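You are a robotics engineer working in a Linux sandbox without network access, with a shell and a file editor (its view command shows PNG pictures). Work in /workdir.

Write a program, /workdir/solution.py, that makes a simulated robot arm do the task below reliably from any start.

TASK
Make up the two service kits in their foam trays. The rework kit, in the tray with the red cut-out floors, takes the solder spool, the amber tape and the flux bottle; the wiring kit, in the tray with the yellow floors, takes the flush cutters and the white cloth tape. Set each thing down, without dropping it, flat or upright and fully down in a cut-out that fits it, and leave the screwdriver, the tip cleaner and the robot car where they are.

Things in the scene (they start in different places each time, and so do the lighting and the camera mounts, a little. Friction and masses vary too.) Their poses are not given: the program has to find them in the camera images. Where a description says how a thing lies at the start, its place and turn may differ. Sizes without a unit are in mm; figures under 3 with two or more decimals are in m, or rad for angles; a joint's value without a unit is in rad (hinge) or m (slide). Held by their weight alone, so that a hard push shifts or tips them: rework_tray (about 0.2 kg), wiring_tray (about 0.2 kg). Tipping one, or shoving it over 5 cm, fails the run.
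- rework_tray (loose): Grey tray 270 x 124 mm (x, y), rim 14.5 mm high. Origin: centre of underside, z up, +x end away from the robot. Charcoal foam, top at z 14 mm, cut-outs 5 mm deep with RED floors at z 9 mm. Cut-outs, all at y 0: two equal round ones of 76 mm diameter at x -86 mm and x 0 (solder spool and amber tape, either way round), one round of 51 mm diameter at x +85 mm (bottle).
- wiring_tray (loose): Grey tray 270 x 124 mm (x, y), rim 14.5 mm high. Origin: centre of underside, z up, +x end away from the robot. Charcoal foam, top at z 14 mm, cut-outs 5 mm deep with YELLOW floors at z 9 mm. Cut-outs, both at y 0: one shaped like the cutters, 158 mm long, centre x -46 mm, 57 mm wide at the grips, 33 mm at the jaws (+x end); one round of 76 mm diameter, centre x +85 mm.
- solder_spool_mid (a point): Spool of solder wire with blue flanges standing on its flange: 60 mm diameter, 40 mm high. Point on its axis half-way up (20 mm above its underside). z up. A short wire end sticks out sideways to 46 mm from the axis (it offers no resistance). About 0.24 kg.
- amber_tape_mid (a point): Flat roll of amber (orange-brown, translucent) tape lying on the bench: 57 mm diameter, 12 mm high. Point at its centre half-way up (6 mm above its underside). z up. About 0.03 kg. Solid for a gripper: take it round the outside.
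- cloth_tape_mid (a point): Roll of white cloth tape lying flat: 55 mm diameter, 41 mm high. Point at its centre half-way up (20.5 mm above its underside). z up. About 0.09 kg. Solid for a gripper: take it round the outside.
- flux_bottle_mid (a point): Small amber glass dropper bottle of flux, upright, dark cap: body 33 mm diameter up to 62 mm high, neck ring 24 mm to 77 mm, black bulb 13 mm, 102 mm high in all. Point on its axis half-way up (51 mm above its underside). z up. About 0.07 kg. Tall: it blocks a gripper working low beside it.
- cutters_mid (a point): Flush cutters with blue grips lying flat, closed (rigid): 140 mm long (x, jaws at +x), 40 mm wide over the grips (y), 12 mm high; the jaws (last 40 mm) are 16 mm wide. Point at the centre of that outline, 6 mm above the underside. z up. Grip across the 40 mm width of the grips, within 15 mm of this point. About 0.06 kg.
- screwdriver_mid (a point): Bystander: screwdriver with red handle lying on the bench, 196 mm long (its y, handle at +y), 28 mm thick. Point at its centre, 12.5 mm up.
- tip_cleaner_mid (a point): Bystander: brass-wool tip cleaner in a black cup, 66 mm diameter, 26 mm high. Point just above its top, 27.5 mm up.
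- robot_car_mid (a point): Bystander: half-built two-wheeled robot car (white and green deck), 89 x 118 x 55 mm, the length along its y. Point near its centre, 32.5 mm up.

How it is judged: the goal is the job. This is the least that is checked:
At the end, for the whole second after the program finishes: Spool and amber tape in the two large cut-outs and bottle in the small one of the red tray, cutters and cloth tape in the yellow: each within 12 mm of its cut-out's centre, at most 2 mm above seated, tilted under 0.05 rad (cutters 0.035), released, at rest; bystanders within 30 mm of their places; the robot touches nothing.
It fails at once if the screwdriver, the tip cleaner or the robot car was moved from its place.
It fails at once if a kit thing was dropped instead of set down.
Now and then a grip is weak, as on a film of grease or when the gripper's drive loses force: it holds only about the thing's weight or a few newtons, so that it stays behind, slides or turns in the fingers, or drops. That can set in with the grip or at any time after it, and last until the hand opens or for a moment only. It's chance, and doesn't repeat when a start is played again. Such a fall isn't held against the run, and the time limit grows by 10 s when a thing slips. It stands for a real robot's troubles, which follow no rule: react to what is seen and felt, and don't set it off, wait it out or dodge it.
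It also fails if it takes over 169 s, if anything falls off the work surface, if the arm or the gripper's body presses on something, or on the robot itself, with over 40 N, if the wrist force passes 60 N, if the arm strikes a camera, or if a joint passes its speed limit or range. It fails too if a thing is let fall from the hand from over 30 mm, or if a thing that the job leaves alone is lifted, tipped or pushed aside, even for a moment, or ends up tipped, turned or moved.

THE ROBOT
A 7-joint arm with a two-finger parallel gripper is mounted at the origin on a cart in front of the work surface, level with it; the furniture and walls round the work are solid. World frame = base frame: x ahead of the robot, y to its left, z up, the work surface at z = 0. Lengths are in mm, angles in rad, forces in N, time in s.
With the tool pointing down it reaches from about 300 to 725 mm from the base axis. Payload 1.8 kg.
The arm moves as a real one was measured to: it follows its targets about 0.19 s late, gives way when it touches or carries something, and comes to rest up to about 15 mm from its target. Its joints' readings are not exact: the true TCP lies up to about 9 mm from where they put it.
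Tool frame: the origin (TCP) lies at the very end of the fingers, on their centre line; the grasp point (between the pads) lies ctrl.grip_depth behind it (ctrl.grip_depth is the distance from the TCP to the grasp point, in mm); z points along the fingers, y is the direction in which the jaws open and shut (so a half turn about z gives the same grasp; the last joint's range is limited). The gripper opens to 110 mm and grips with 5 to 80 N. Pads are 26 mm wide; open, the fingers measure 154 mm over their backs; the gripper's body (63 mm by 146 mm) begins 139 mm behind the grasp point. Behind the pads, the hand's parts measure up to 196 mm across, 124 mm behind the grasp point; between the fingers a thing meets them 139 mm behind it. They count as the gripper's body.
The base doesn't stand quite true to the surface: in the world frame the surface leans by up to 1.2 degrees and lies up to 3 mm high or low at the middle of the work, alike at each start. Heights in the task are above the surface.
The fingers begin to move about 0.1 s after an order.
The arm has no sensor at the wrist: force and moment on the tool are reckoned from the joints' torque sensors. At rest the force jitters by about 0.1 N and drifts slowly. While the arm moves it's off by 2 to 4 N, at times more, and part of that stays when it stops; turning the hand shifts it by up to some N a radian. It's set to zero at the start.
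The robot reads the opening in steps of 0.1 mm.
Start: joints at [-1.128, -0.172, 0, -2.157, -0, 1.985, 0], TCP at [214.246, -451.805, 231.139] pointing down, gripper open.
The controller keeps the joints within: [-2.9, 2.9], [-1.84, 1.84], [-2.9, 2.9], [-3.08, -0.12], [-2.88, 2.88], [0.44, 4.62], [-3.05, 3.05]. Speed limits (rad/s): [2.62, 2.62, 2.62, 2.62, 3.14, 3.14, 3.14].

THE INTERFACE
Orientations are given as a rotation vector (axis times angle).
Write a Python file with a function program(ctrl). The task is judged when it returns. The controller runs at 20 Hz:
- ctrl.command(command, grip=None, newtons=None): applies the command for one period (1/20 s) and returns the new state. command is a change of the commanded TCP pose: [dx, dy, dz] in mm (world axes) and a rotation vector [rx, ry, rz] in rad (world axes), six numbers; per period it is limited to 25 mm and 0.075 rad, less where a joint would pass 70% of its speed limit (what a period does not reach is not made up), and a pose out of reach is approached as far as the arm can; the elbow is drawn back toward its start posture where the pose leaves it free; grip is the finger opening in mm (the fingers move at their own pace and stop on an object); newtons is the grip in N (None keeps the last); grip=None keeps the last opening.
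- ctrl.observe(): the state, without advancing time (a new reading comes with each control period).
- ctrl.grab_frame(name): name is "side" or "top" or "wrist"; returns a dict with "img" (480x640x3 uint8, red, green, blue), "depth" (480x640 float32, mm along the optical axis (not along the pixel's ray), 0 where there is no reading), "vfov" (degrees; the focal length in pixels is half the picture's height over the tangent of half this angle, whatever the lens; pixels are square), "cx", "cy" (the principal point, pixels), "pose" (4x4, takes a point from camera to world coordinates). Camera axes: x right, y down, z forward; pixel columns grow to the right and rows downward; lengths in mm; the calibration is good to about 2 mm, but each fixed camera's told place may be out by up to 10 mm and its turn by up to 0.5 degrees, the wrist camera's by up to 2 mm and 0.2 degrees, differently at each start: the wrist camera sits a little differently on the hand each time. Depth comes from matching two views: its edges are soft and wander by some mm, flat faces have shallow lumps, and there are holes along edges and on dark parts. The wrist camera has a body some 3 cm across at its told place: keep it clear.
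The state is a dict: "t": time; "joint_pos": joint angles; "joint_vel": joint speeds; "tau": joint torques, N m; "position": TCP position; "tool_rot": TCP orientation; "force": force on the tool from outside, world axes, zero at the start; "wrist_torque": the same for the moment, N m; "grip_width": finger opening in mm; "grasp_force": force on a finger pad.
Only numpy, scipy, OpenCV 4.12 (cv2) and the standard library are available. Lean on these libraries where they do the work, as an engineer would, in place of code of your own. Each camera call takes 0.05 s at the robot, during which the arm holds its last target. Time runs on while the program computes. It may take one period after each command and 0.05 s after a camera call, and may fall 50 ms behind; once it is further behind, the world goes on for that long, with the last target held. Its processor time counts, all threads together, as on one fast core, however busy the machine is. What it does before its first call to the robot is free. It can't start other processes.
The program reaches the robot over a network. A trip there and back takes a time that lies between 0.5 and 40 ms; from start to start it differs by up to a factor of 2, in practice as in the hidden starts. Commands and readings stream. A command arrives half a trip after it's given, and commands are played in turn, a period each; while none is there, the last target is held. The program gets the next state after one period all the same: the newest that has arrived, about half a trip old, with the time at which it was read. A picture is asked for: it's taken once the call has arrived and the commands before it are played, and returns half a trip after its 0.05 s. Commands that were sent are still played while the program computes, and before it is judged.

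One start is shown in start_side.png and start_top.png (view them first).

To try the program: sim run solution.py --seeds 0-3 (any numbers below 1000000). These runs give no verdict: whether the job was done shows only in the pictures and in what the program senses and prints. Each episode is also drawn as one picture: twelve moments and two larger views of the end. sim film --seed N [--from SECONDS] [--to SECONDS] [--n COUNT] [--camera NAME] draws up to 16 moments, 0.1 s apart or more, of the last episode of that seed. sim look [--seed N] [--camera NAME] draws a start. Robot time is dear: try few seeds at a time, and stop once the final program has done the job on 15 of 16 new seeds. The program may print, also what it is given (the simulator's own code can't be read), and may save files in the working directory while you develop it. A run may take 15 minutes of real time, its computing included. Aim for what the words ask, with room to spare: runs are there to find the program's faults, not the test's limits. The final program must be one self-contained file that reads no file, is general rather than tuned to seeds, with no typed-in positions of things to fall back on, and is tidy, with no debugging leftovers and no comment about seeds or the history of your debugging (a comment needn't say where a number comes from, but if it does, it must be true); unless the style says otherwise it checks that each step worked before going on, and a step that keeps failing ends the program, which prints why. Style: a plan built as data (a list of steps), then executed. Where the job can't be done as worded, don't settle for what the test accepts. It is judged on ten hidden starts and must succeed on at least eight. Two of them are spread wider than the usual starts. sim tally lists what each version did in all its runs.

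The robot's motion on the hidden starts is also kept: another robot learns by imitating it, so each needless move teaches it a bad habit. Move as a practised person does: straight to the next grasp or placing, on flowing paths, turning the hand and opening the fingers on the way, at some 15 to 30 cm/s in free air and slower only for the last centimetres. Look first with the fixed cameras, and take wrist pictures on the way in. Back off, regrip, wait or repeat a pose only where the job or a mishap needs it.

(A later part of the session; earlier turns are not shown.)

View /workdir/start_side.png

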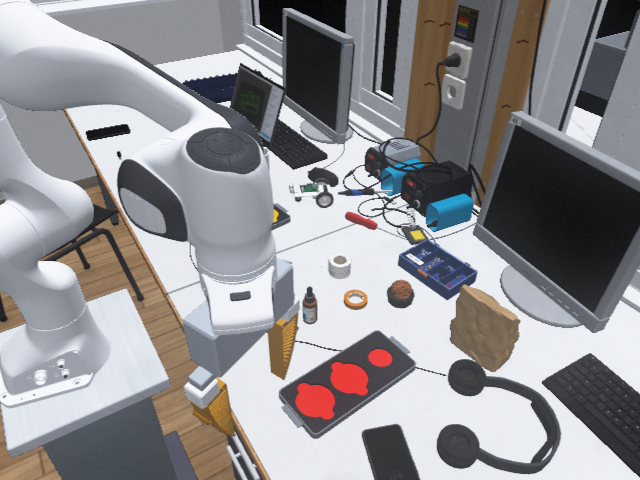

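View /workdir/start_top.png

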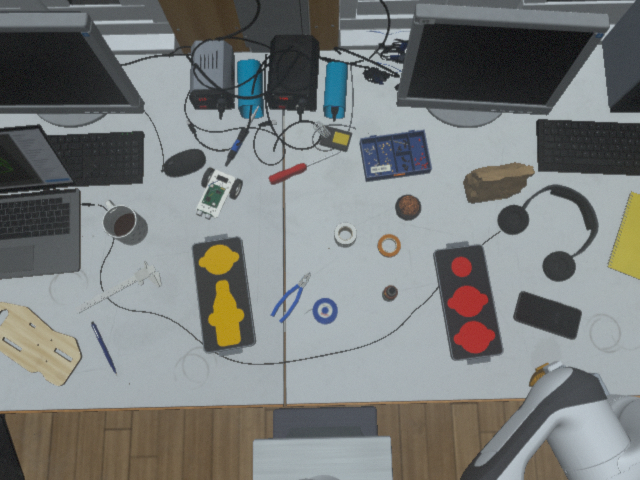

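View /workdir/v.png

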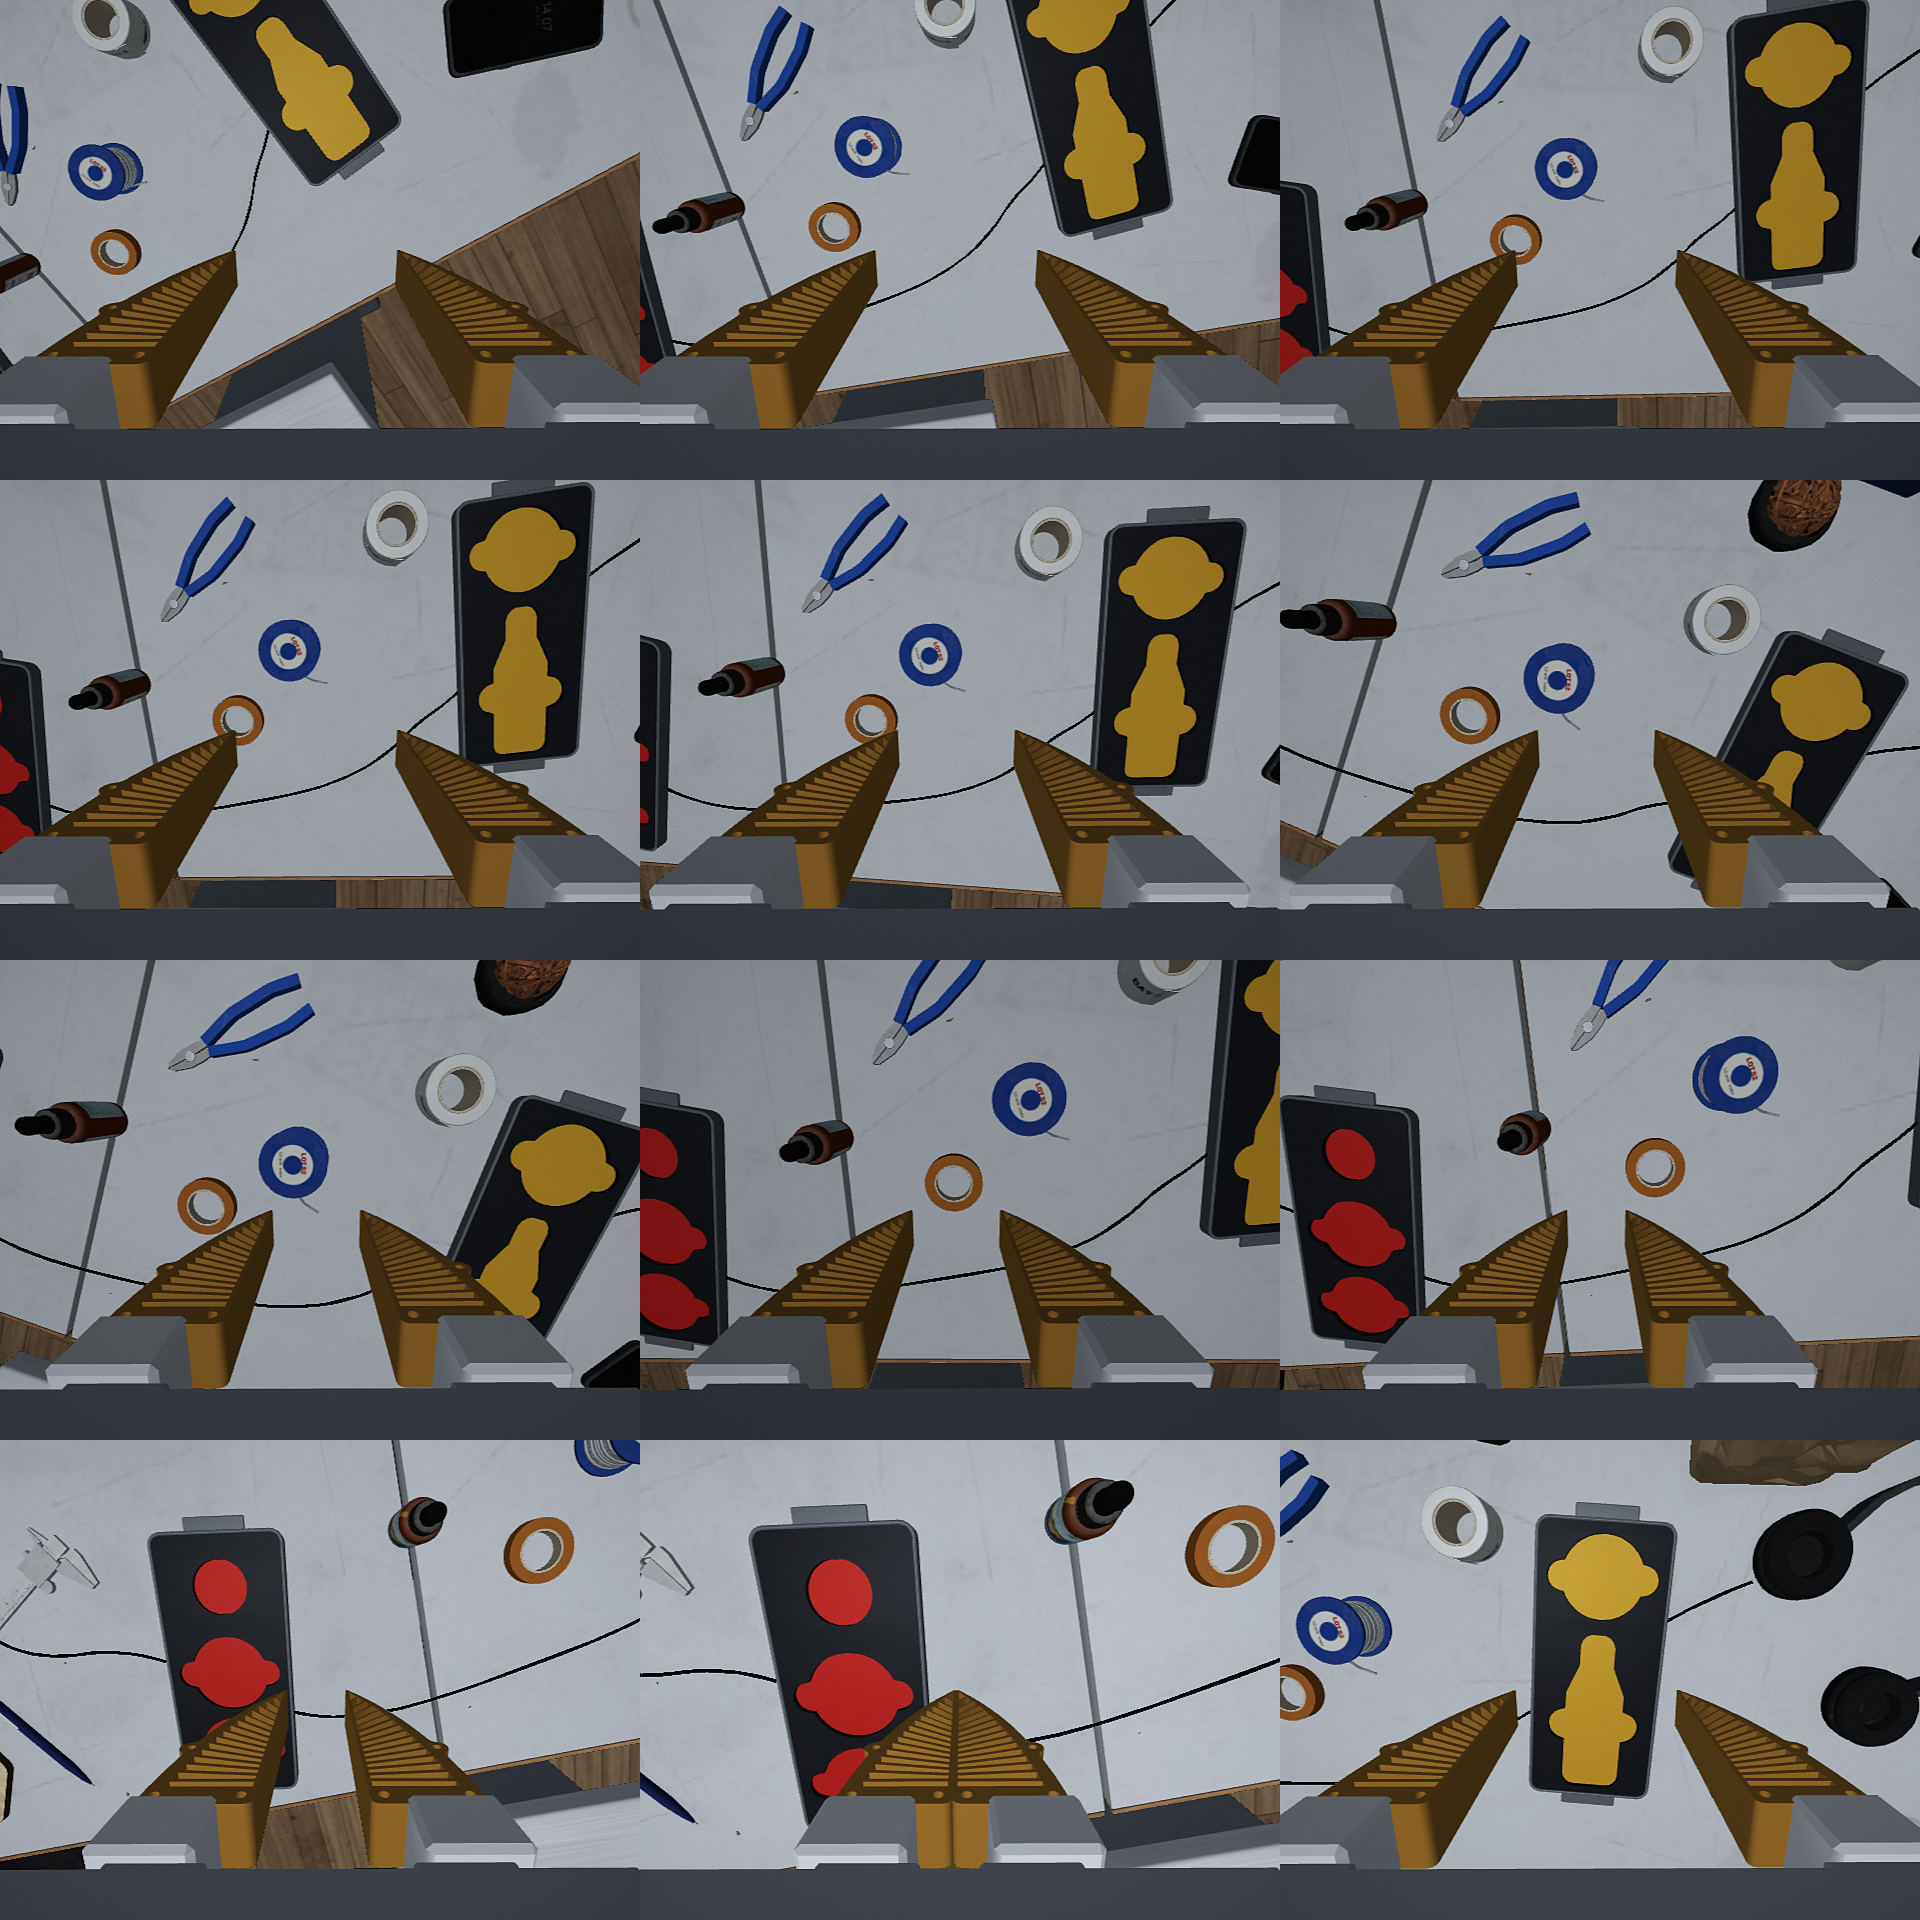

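```bash
cd /workdir; cat > an3.py <<'E'
import pickle,numpy as np,cv2
from scipy.spatial.transform import Rotation as R
np.set_printoptions(precision=2,suppress=True,linewidth=200)
top,log,fr=pickle.load(open('data/probe.pkl','rb'))
def cloud(f,pose=None):
    pose=f['pose'] if pose is None else pose
    F=240/np.tan(np.radians(f['vfov'])/2)
    v,u=np.mgrid[:480,:640]
    d=f['depth']
    P=np.stack([(u-f['cx'])/F*d,(v-f['cy'])/F*d,d],-1)
    return P@pose[:3,:3].T+pose[:3,3]
X=np.eye(4);X[:3,3]=[82.15,3.33,-221.47];X[:3,:3]=R.from_rotvec([-.196,-.195,1.562]).as_matrix()
hs=[]
for f,s0,s1 in fr:
    P=cloud(f);hsv=cv2.cvtColor(f['img'],cv2.COLOR_RGB2HSV)
    m=(f['depth']>0)&(abs(P[...,2])<30)&(hsv[...,1]<50)&(hsv[...,2]>80)
    Q=P[m];w=np.ones(len(Q),bool);c0=s1['position']
    A=np.c_[Q[:,0]-c0[0],Q[:,1]-c0[1],np.ones(len(Q))]
    for th in(10,5,3,2,2):
        c=np.linalg.lstsq(A[w],Q[w,2],rcond=None)[0]
        r=Q[:,2]-A@c;w=abs(r)<th
    H=P[...,2]-(c[0]*(P[...,0]-c0[0])+c[1]*(P[...,1]-c0[1])+c[2])
    T=f['pose']@np.linalg.inv(X)
    sp=(hsv[...,0]>100)&(hsv[...,0]<125)&(hsv[...,1]>150)&(H>30)&(H<50)&(f['depth']>0)
    am=(hsv[...,0]>5)&(hsv[...,0]<18)&(hsv[...,1]>150)&(H>3)&(H<16)&(f['depth']>0)&(np.hypot(P[...,0]-450,P[...,1]+70)<70)
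    print(c0,'tcp(pic)-before',T[:3,3]-s0['position'],'-after',T[:3,3]-s1['position'],'plane',c[:2]*1000,c[2].round(1),r[abs(r)<4].std().round(2),'spool',P[sp].mean(0) if sp.any() else 0,np.median(H[sp]).round(1),'amber',P[am].mean(0),np.percentile(H[am],70).round(1) if am.any() else 0)
    h=cv2.applyColorMap(np.clip((H+10)*4,0,255).astype('u1'),cv2.COLORMAP_TURBO);h[f['depth']==0]=0;hs.append(h)
cv2.imwrite('v.png',np.vstack([np.hstack([hs[6],hs[8]]),np.hstack([hs[10],hs[11]])]))
for k in (3,8,10):
  f=fr[k][0];P=cloud(f,X);hsv=cv2.cvtColor(f['img'],cv2.COLOR_RGB2HSV)
  m=(f['depth']>0)&(P[...,2]<10)&(P[...,1]>0)&(abs(P[...,0])<60)
  print('w',fr[k][2]['grip_width'])
  for z in range(0,-170,-10):
    q=P[m&(P[...,2]<z)&(P[...,2]>z-10)]
    if len(q):print(z,len(q),np.percentile(q[:,0],[2,98]),np.percentile(q[:,1],[2,98]))
E
python3 an3.py 2>/dev/null
```

View /workdir/v.png

```text
[ 368.59 -263.58  188.62] tcp(pic)-before [ 4.63  6.16 -1.15] -after [ -9.23 -12.19   2.15] plane [  1.09 -34.37] 8.7 0.92 spool [519.08 -96.99  42.65] 39.9 amber [439.2  -36.29  11.26] 11.8
[ 439.76 -165.13  168.  ] tcp(pic)-before [ 3.06  4.38 -1.09] -after [-6.18 -8.31  2.05] plane [  5.51 -34.48] 7.4 0.9 spool [525.5  -97.48  45.01] 39.9 amber [445.28 -35.52  13.66] 12.1
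[ 470.67 -127.49  159.67] tcp(pic)-before [ 0.55  0.91 -0.13] -after [-1.08 -1.5   0.29] plane [  7.79 -34.4 ] 6.9 0.89 spool [527.77 -98.1   45.94] 40.0 amber [452.65 -37.96  14.6 ] 12.0
[ 471.72 -127.03  159.92] tcp(pic)-before [-0.09 -0.    0.01] -after [-0.07 -0.01  0.04] plane [  8.12 -34.29] 7.0 0.89 spool [528.17 -98.32  45.88] 39.9 amber [452.79 -38.14  14.73] 12.0
[ 480.84 -131.78  150.75] tcp(pic)-before [ 1.02 -0.61 -1.11] -after [-3.09  1.54  3.29] plane [  8.05 -34.27] 7.1 0.88 spool [528.18 -98.24  45.84] 39.9 amber [455.09 -33.86  14.26] 11.9
[ 512.91 -146.34  114.28] tcp(pic)-before [-0.07 -0.04  0.02] -after [-0.06 -0.06  0.04] plane [  8.05 -33.88] 7.6 0.84 spool [527.49 -98.76  45.63] 39.9 amber [449.47 -36.37  14.27] 12.0
[ 504.63 -123.12  110.8 ] tcp(pic)-before [-1.6   3.16 -0.44] -after [ 3.65 -7.73  0.8 ] plane [  8.63 -33.35] 7.0 0.84 spool [527.81 -98.57  45.94] 40.0 amber [450.4  -35.58  14.54] 12.0
[447.3  -34.41 119.29] tcp(pic)-before [-0.1   0.05  0.02] -after [-0.11 -0.12  0.  ] plane [ 11.34 -31.49] 5.1 0.84 spool [532.38 -94.65  47.41] 39.9 amber [452.93 -31.48  16.08] 12.1
[434.8   41.22 116.77] tcp(pic)-before [-1.23  6.58  0.07] -after [  2.43 -13.92  -0.13] plane [ 13.23 -30.19] 3.5 0.83 spool [534.81 -93.46  48.43] 39.9 amber [455.51 -29.38  17.27] 12.2
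[392.49 194.3  120.46] tcp(pic)-before [-0.14  0.07  0.03] -after [-0.06 -0.09 -0.  ] plane [ 18.41 -26.29] 0.7 0.87 spool [522.67 -72.63  49.66] 39.7 amber [460.96 -26.88  18.96] 12.1
[395.24 196.52  60.57] tcp(pic)-before [-0.09  0.03  0.04] -after [-0.09 -0.    0.01] plane [ 18.09 -23.46] 0.6 0.81 spool [408.61 210.14  36.7 ] 34.2 amber [460.98 -26.5   18.41] 12.2
[ 521.41 -337.58  117.14] tcp(pic)-before [-0.07 -0.05 -0.01] -after [-0.11 -0.    0.1 ] plane [  1.98 -34.8 ] 11.6 0.85 spool [ 520.07 -102.28   42.79] 39.8 amber [442.39 -49.9   11.59] 11.8
[ 517.31 -335.9    58.32] tcp(pic)-before [-0.1  -0.07  0.01] -after [-0.09 -0.04  0.07] plane [  3.28 -33.5 ] 11.5 0.8 spool [ 520.59 -117.32   43.56] 39.7 amber [nan nan nan] 0
[ 637.31 -102.26  127.47] tcp(pic)-before [ 0.04 -0.22  0.01] -after [0.07 0.22 0.07] plane [ 10.44 -38.19] 8.0 0.87 spool [ 557.23 -113.36   46.62] 39.8 amber [452.9  -38.92  14.79] 12.2
w 110.484
0 83 [-28.58  11.36] [54.05 99.96]
-10 241 [-26.54  11.33] [54.  87.6]
-20 314 [-23.4   11.79] [54.14 90.25]
-30 418 [-16.67  11.81] [54.18 90.63]
-40 495 [-14.59  11.57] [ 54.07 102.29]
-50 598 [-12.86  11.47] [54.36 97.16]
-60 716 [-13.31  11.72] [54.44 96.14]
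-70 998 [-14.12  12.31] [54.41 94.94]
-80 1349 [-14.8   12.14] [54.61 93.95]
-90 1571 [-14.06  12.3 ] [54.69 94.22]
-100 2081 [-13.44  12.35] [54.54 96.64]
-110 2465 [-12.83  12.51] [54.69 94.72]
-120 5008 [-12.32  13.92] [55.23 93.08]
-130 3256 [-3.91 14.18] [63.61 94.62]
-140 3216 [ 5.86 13.94] [50.1  90.17]
-150 536 [11.89 20.9 ] [ 2.62 80.7 ]
-160 10863 [21.9  24.34] [ 1.31 66.66]
w 39.959999999999994
0 64 [-36.29  10.21] [19.22 93.96]
-10 124 [-22.4   11.05] [18.87 65.77]
-20 201 [-19.26  11.47] [18.73 53.61]
-30 279 [-16.15  11.37] [19.   63.68]
-40 358 [-14.57  11.9 ] [19.62 63.53]
-50 466 [-11.99  12.15] [19.7  71.46]
-60 633 [-11.4   12.03] [19.63 58.63]
-70 728 [-11.18  11.89] [19.54 61.84]
-80 1013 [-10.6   12.11] [19.13 60.06]
-90 1267 [-9.31 12.24] [19.18 59.58]
-100 1509 [-9.11 12.24] [19.33 59.73]
-110 1938 [-12.21  12.49] [19.6  61.93]
-120 4395 [-11.92  13.92] [20.16 59.68]
-130 2731 [-2.86 14.08] [31.43 63.03]
-140 3615 [ 6.49 13.96] [30.39 60.99]
-150 557 [12.   20.94] [ 2.75 74.84]
-160 10937 [21.93 24.33] [ 1.39 66.37]
w 0.432
0 48 [-7.81 11.59] [ 0.2  32.17]
-10 92 [ 0.55 11.75] [ 0.31 25.37]
-20 151 [ 3.64 12.05] [ 0.45 26.16]
-30 217 [ 2.32 11.71] [ 0.54 29.87]
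-40 298 [ 7.3  11.93] [ 0.7  28.89]
-50 377 [-0.89 12.19] [ 0.38 40.39]
-60 512 [ 6.34 12.13] [ 0.91 34.02]
-70 650 [ 7.92 12.04] [ 0.6  39.99]
-80 941 [ 7.73 12.33] [ 0.81 39.94]
-90 1129 [ 7.49 12.22] [ 0.93 39.57]
-100 1357 [ 3.76 12.28] [ 0.7  41.45]
-110 1736 [-5.83 12.5 ] [ 0.85 42.95]
-120 4035 [-12.12  13.89] [ 0.38 40.62]
-130 2403 [ 0.27 14.13] [12.24 44.21]
-140 3627 [ 7.27 14.02] [11.73 42.22]
-150 518 [11.75 20.7 ] [ 2.32 75.48]
-160 10893 [21.91 24.36] [ 1.33 66.41]
```

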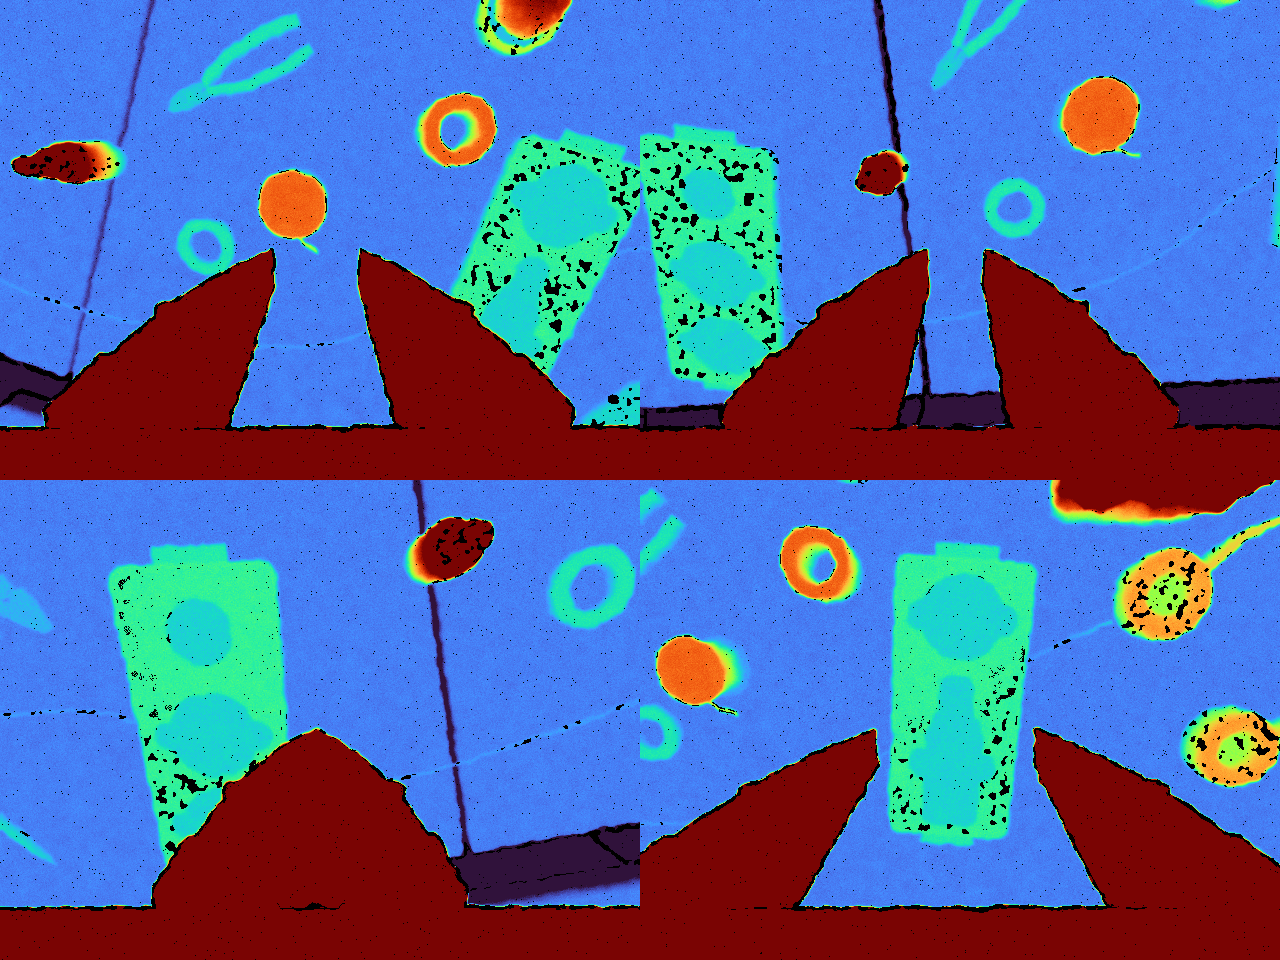

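```bash
cd /workdir; cat > an4.py <<'E'
exec(open('an3.py').read().split('hs=[]')[0])
def prep(k):
    f,s0,s1=fr[k]
    P=cloud(f);hsv=cv2.cvtColor(f['img'],cv2.COLOR_RGB2HSV)
    m=(f['depth']>0)&(abs(P[...,2])<30)&(hsv[...,1]<50)&(hsv[...,2]>80)
    Q=P[m];w=np.ones(len(Q),bool);A=np.c_[Q[:,:2],np.ones(len(Q))]
    for th in(10,5,3,2,2):
        c=np.linalg.lstsq(A[w],Q[w,2],rcond=None)[0];r=Q[:,2]-A@c;w=abs(r)<th
    n=np.r_[-c[:2],1];n/=np.linalg.norm(n);x=np.cross([0,1,0],n);x/=np.linalg.norm(x)
    T=np.eye(4);T[:3,:3]=np.c_[x,np.cross(n,x),n];T[2,3]=c[2]
    pose=np.linalg.inv(T)@f['pose']
    return f,pose,cloud(f,pose),hsv
def rect(f,pose,c,yaw,z,sz,sc=4,src=None):
    F=240/np.tan(np.radians(f['vfov'])/2)
    v,u=np.mgrid[:sz[1]*sc,:sz[0]*sc];a=u/sc-sz[0]/2;b=-(v/sc-sz[1]/2)
    W=np.stack([c[0]+a*np.cos(yaw)-b*np.sin(yaw),c[1]+a*np.sin(yaw)+b*np.cos(yaw),0*a+z],-1)
    C=(W-pose[:3,3])@pose[:3,:3]
    im=cv2.remap(f['img'] if src is None else src,(C[...,0]/C[...,2]*F+f['cx']).astype('f4'),(C[...,1]/C[...,2]*F+f['cy']).astype('f4'),1).copy()
    for g in range(-200,200,10):
        col=(0,255,0) if g==0 else (0,120,120)
        xx=int((g+sz[0]/2)*sc);yy=int((g+sz[1]/2)*sc)
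        if 0<=xx<im.shape[1]: im[::3,xx]=col
        if 0<=yy<im.shape[0]: im[yy,::3]=col
    return im
def pca(p):
    c=p.mean(0);v=np.linalg.svd(p-c,full_matrices=False)[2][0];v*=np.sign(v[0]);t=(p-c)@v
    return c+v*(np.percentile(t,.05)+np.percentile(t,99.95))/2,np.arctan2(v[1],v[0])
out=[]
f,pose,P,hsv=prep(11);m=(hsv[...,0]>18)&(hsv[...,0]<32)&(hsv[...,1]>150)&(abs(P[...,2]-9)<4)&(f['depth']>0)
c,y=pca(P[m][:,:2]);c=c+1*np.array([np.cos(y),np.sin(y)]);out.append(rect(f,pose,c,y,11.5,(300,140)))
f,pose,P,hsv=prep(9);m=((hsv[...,0]<5)|(hsv[...,0]>172))&(hsv[...,1]>150)&(abs(P[...,2]-9)<4)&(f['depth']>0)
c,y=pca(P[m][:,:2]);out.append(rect(f,pose,c,y,11.5,(300,140)))
f,pose,P,hsv=prep(6);m=(hsv[...,0]>100)&(hsv[...,0]<125)&(hsv[...,1]>150)&(P[...,2]>5)&(P[...,2]<16)&(f['depth']>0)&(P[...,0]>540)&(P[...,1]>-75)
c,y=pca(P[m][:,:2]);m=(P[...,2]>3)&(P[...,2]<16)&(np.linalg.norm(P[...,:2]-c,axis=-1)<100)&(P[...,1]>-75)&(f['depth']>0);m=cv2.morphologyEx(m.astype('u1'),cv2.MORPH_OPEN,np.ones((2,2)))>0
c,y=pca(P[m][:,:2]);y+=np.pi
h=cv2.applyColorMap(np.clip((P[...,2]+2)*16,0,255).astype('u1'),cv2.COLORMAP_TURBO)[...,::-1]
out.append(np.hstack([rect(f,pose,c,y,10,(150,70)),rect(f,pose,c,y,10,(150,70),src=h)]))
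# revolved profiles
pr=[]
for k,c0,zt in((2,(440,70),90),(0,(519,-97),36),(0,(630,-200),36),(7,(453,-31),10)):
    f,pose,P,hsv=prep(k);d=np.linalg.norm(P[...,:2]-c0,axis=-1);ok=f['depth']>0
    if zt==90: m=ok&(P[...,2]>92)&(P[...,2]<110)&(P[...,1]>0)
    else: m=ok&(d<55)&(P[...,2]>zt)&(P[...,2]<zt+9)
    c=np.median(P[m][:,:2],0);c=P[m&(np.linalg.norm(P[...,:2]-c,axis=-1)<40)][:,:2].mean(0);print(c)
    d=np.linalg.norm(P[...,:2]-c,axis=-1);m=ok&(d<45)&(P[...,2]<110)&(P[...,2]>-3)
    im=np.full((480,300,3),255,'u1');im[::40]=200;im[:,::40]=200
    im[(440-P[m][:,2]*4).astype(int),(d[m]*4).astype(int)]=f['img'][m]//2;pr.append(im)
out.append(np.hstack(pr))
cv2.imwrite('v.png',np.vstack(out)[...,::-1])
# finger silhouette on the x=+12 face
f=fr[10][0];hsv=cv2.cvtColor(f['img'],cv2.COLOR_RGB2HSV);F=240/np.tan(np.radians(f['vfov'])/2)
m=(hsv[...,0]>12)&(hsv[...,0]<28)&(hsv[...,1]>120);m[:240]=0
for v in range(250,360,8):
    u=np.nonzero(m[v])[0]
    if len(u):
        d=np.array([[(uu-f['cx'])/F,(v-f['cy'])/F,1] for uu in(u[0],u[-1])])@X[:3,:3].T
        print((X[:3,3]+d*((12-X[0,3])/d[:,:1])).ravel())
# lag
t=np.array([s['t'] for _,_,s in log]);p=np.array([p for p,_,_ in log]);q=np.array([s['position'] for _,_,s in log])
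print(np.diff(t)[25:35])
dp=np.diff(p,axis=0);dq=np.diff(q,axis=0);A=[];b=[]
for i in range(12,len(dp)):
    if np.all(np.diff(t)[i-12:i+1]<.06):
        for a in range(3):A.append(dp[i-11:i+1,a][::-1]);b.append(dq[i,a])
from scipy.optimize import nnls
w=nnls(np.array(A),np.array(b))[0];print(w,w.sum(),(w*np.arange(12)).sum()/w.sum()*.05)
E
python3 an4.py
```

View /workdir/v.png

```text
[491.5   78.05]
[519.16 -97.86]
[ 623.3 -196.6]
[451.66 -31.81]
[12.   -0.55 -2.3  12.    1.49 -2.3 ]
[ 12.   -10.39 -18.84  12.    11.09 -18.85]
[ 12.   -17.76 -33.23  12.    17.67 -33.25]
[ 12.   -23.12 -45.85  12.    23.45 -45.88]
[ 12.   -27.34 -57.02  12.    27.51 -57.05]
[ 12.   -30.11 -66.96  12.    30.14 -67.  ]
[ 12.   -32.6  -75.88  12.    32.5  -75.92]
[ 12.   -39.29 -83.92  12.    39.52 -83.97]
[ 12.   -37.29 -91.21  12.    37.82 -91.25]
[ 12.   -36.28 -97.84  12.    37.09 -97.89]
[  12.    -37.3  -103.91   12.     37.97 -103.95]
[  12.    -37.86 -109.47   12.     38.4  -109.52]
[  12.    -38.02 -114.6    12.    112.78 -114.69]
[  12.    -38.86 -119.34   12.     92.46 -119.42]
[0.05 0.05 0.05 0.05 0.12 0.05 0.05 0.05 0.05 0.05]
[0.02 0.   0.   0.   0.47 0.52 0.   0.   0.   0.   0.   0.  ] 1.012347093300788 0.2226309564461313
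```

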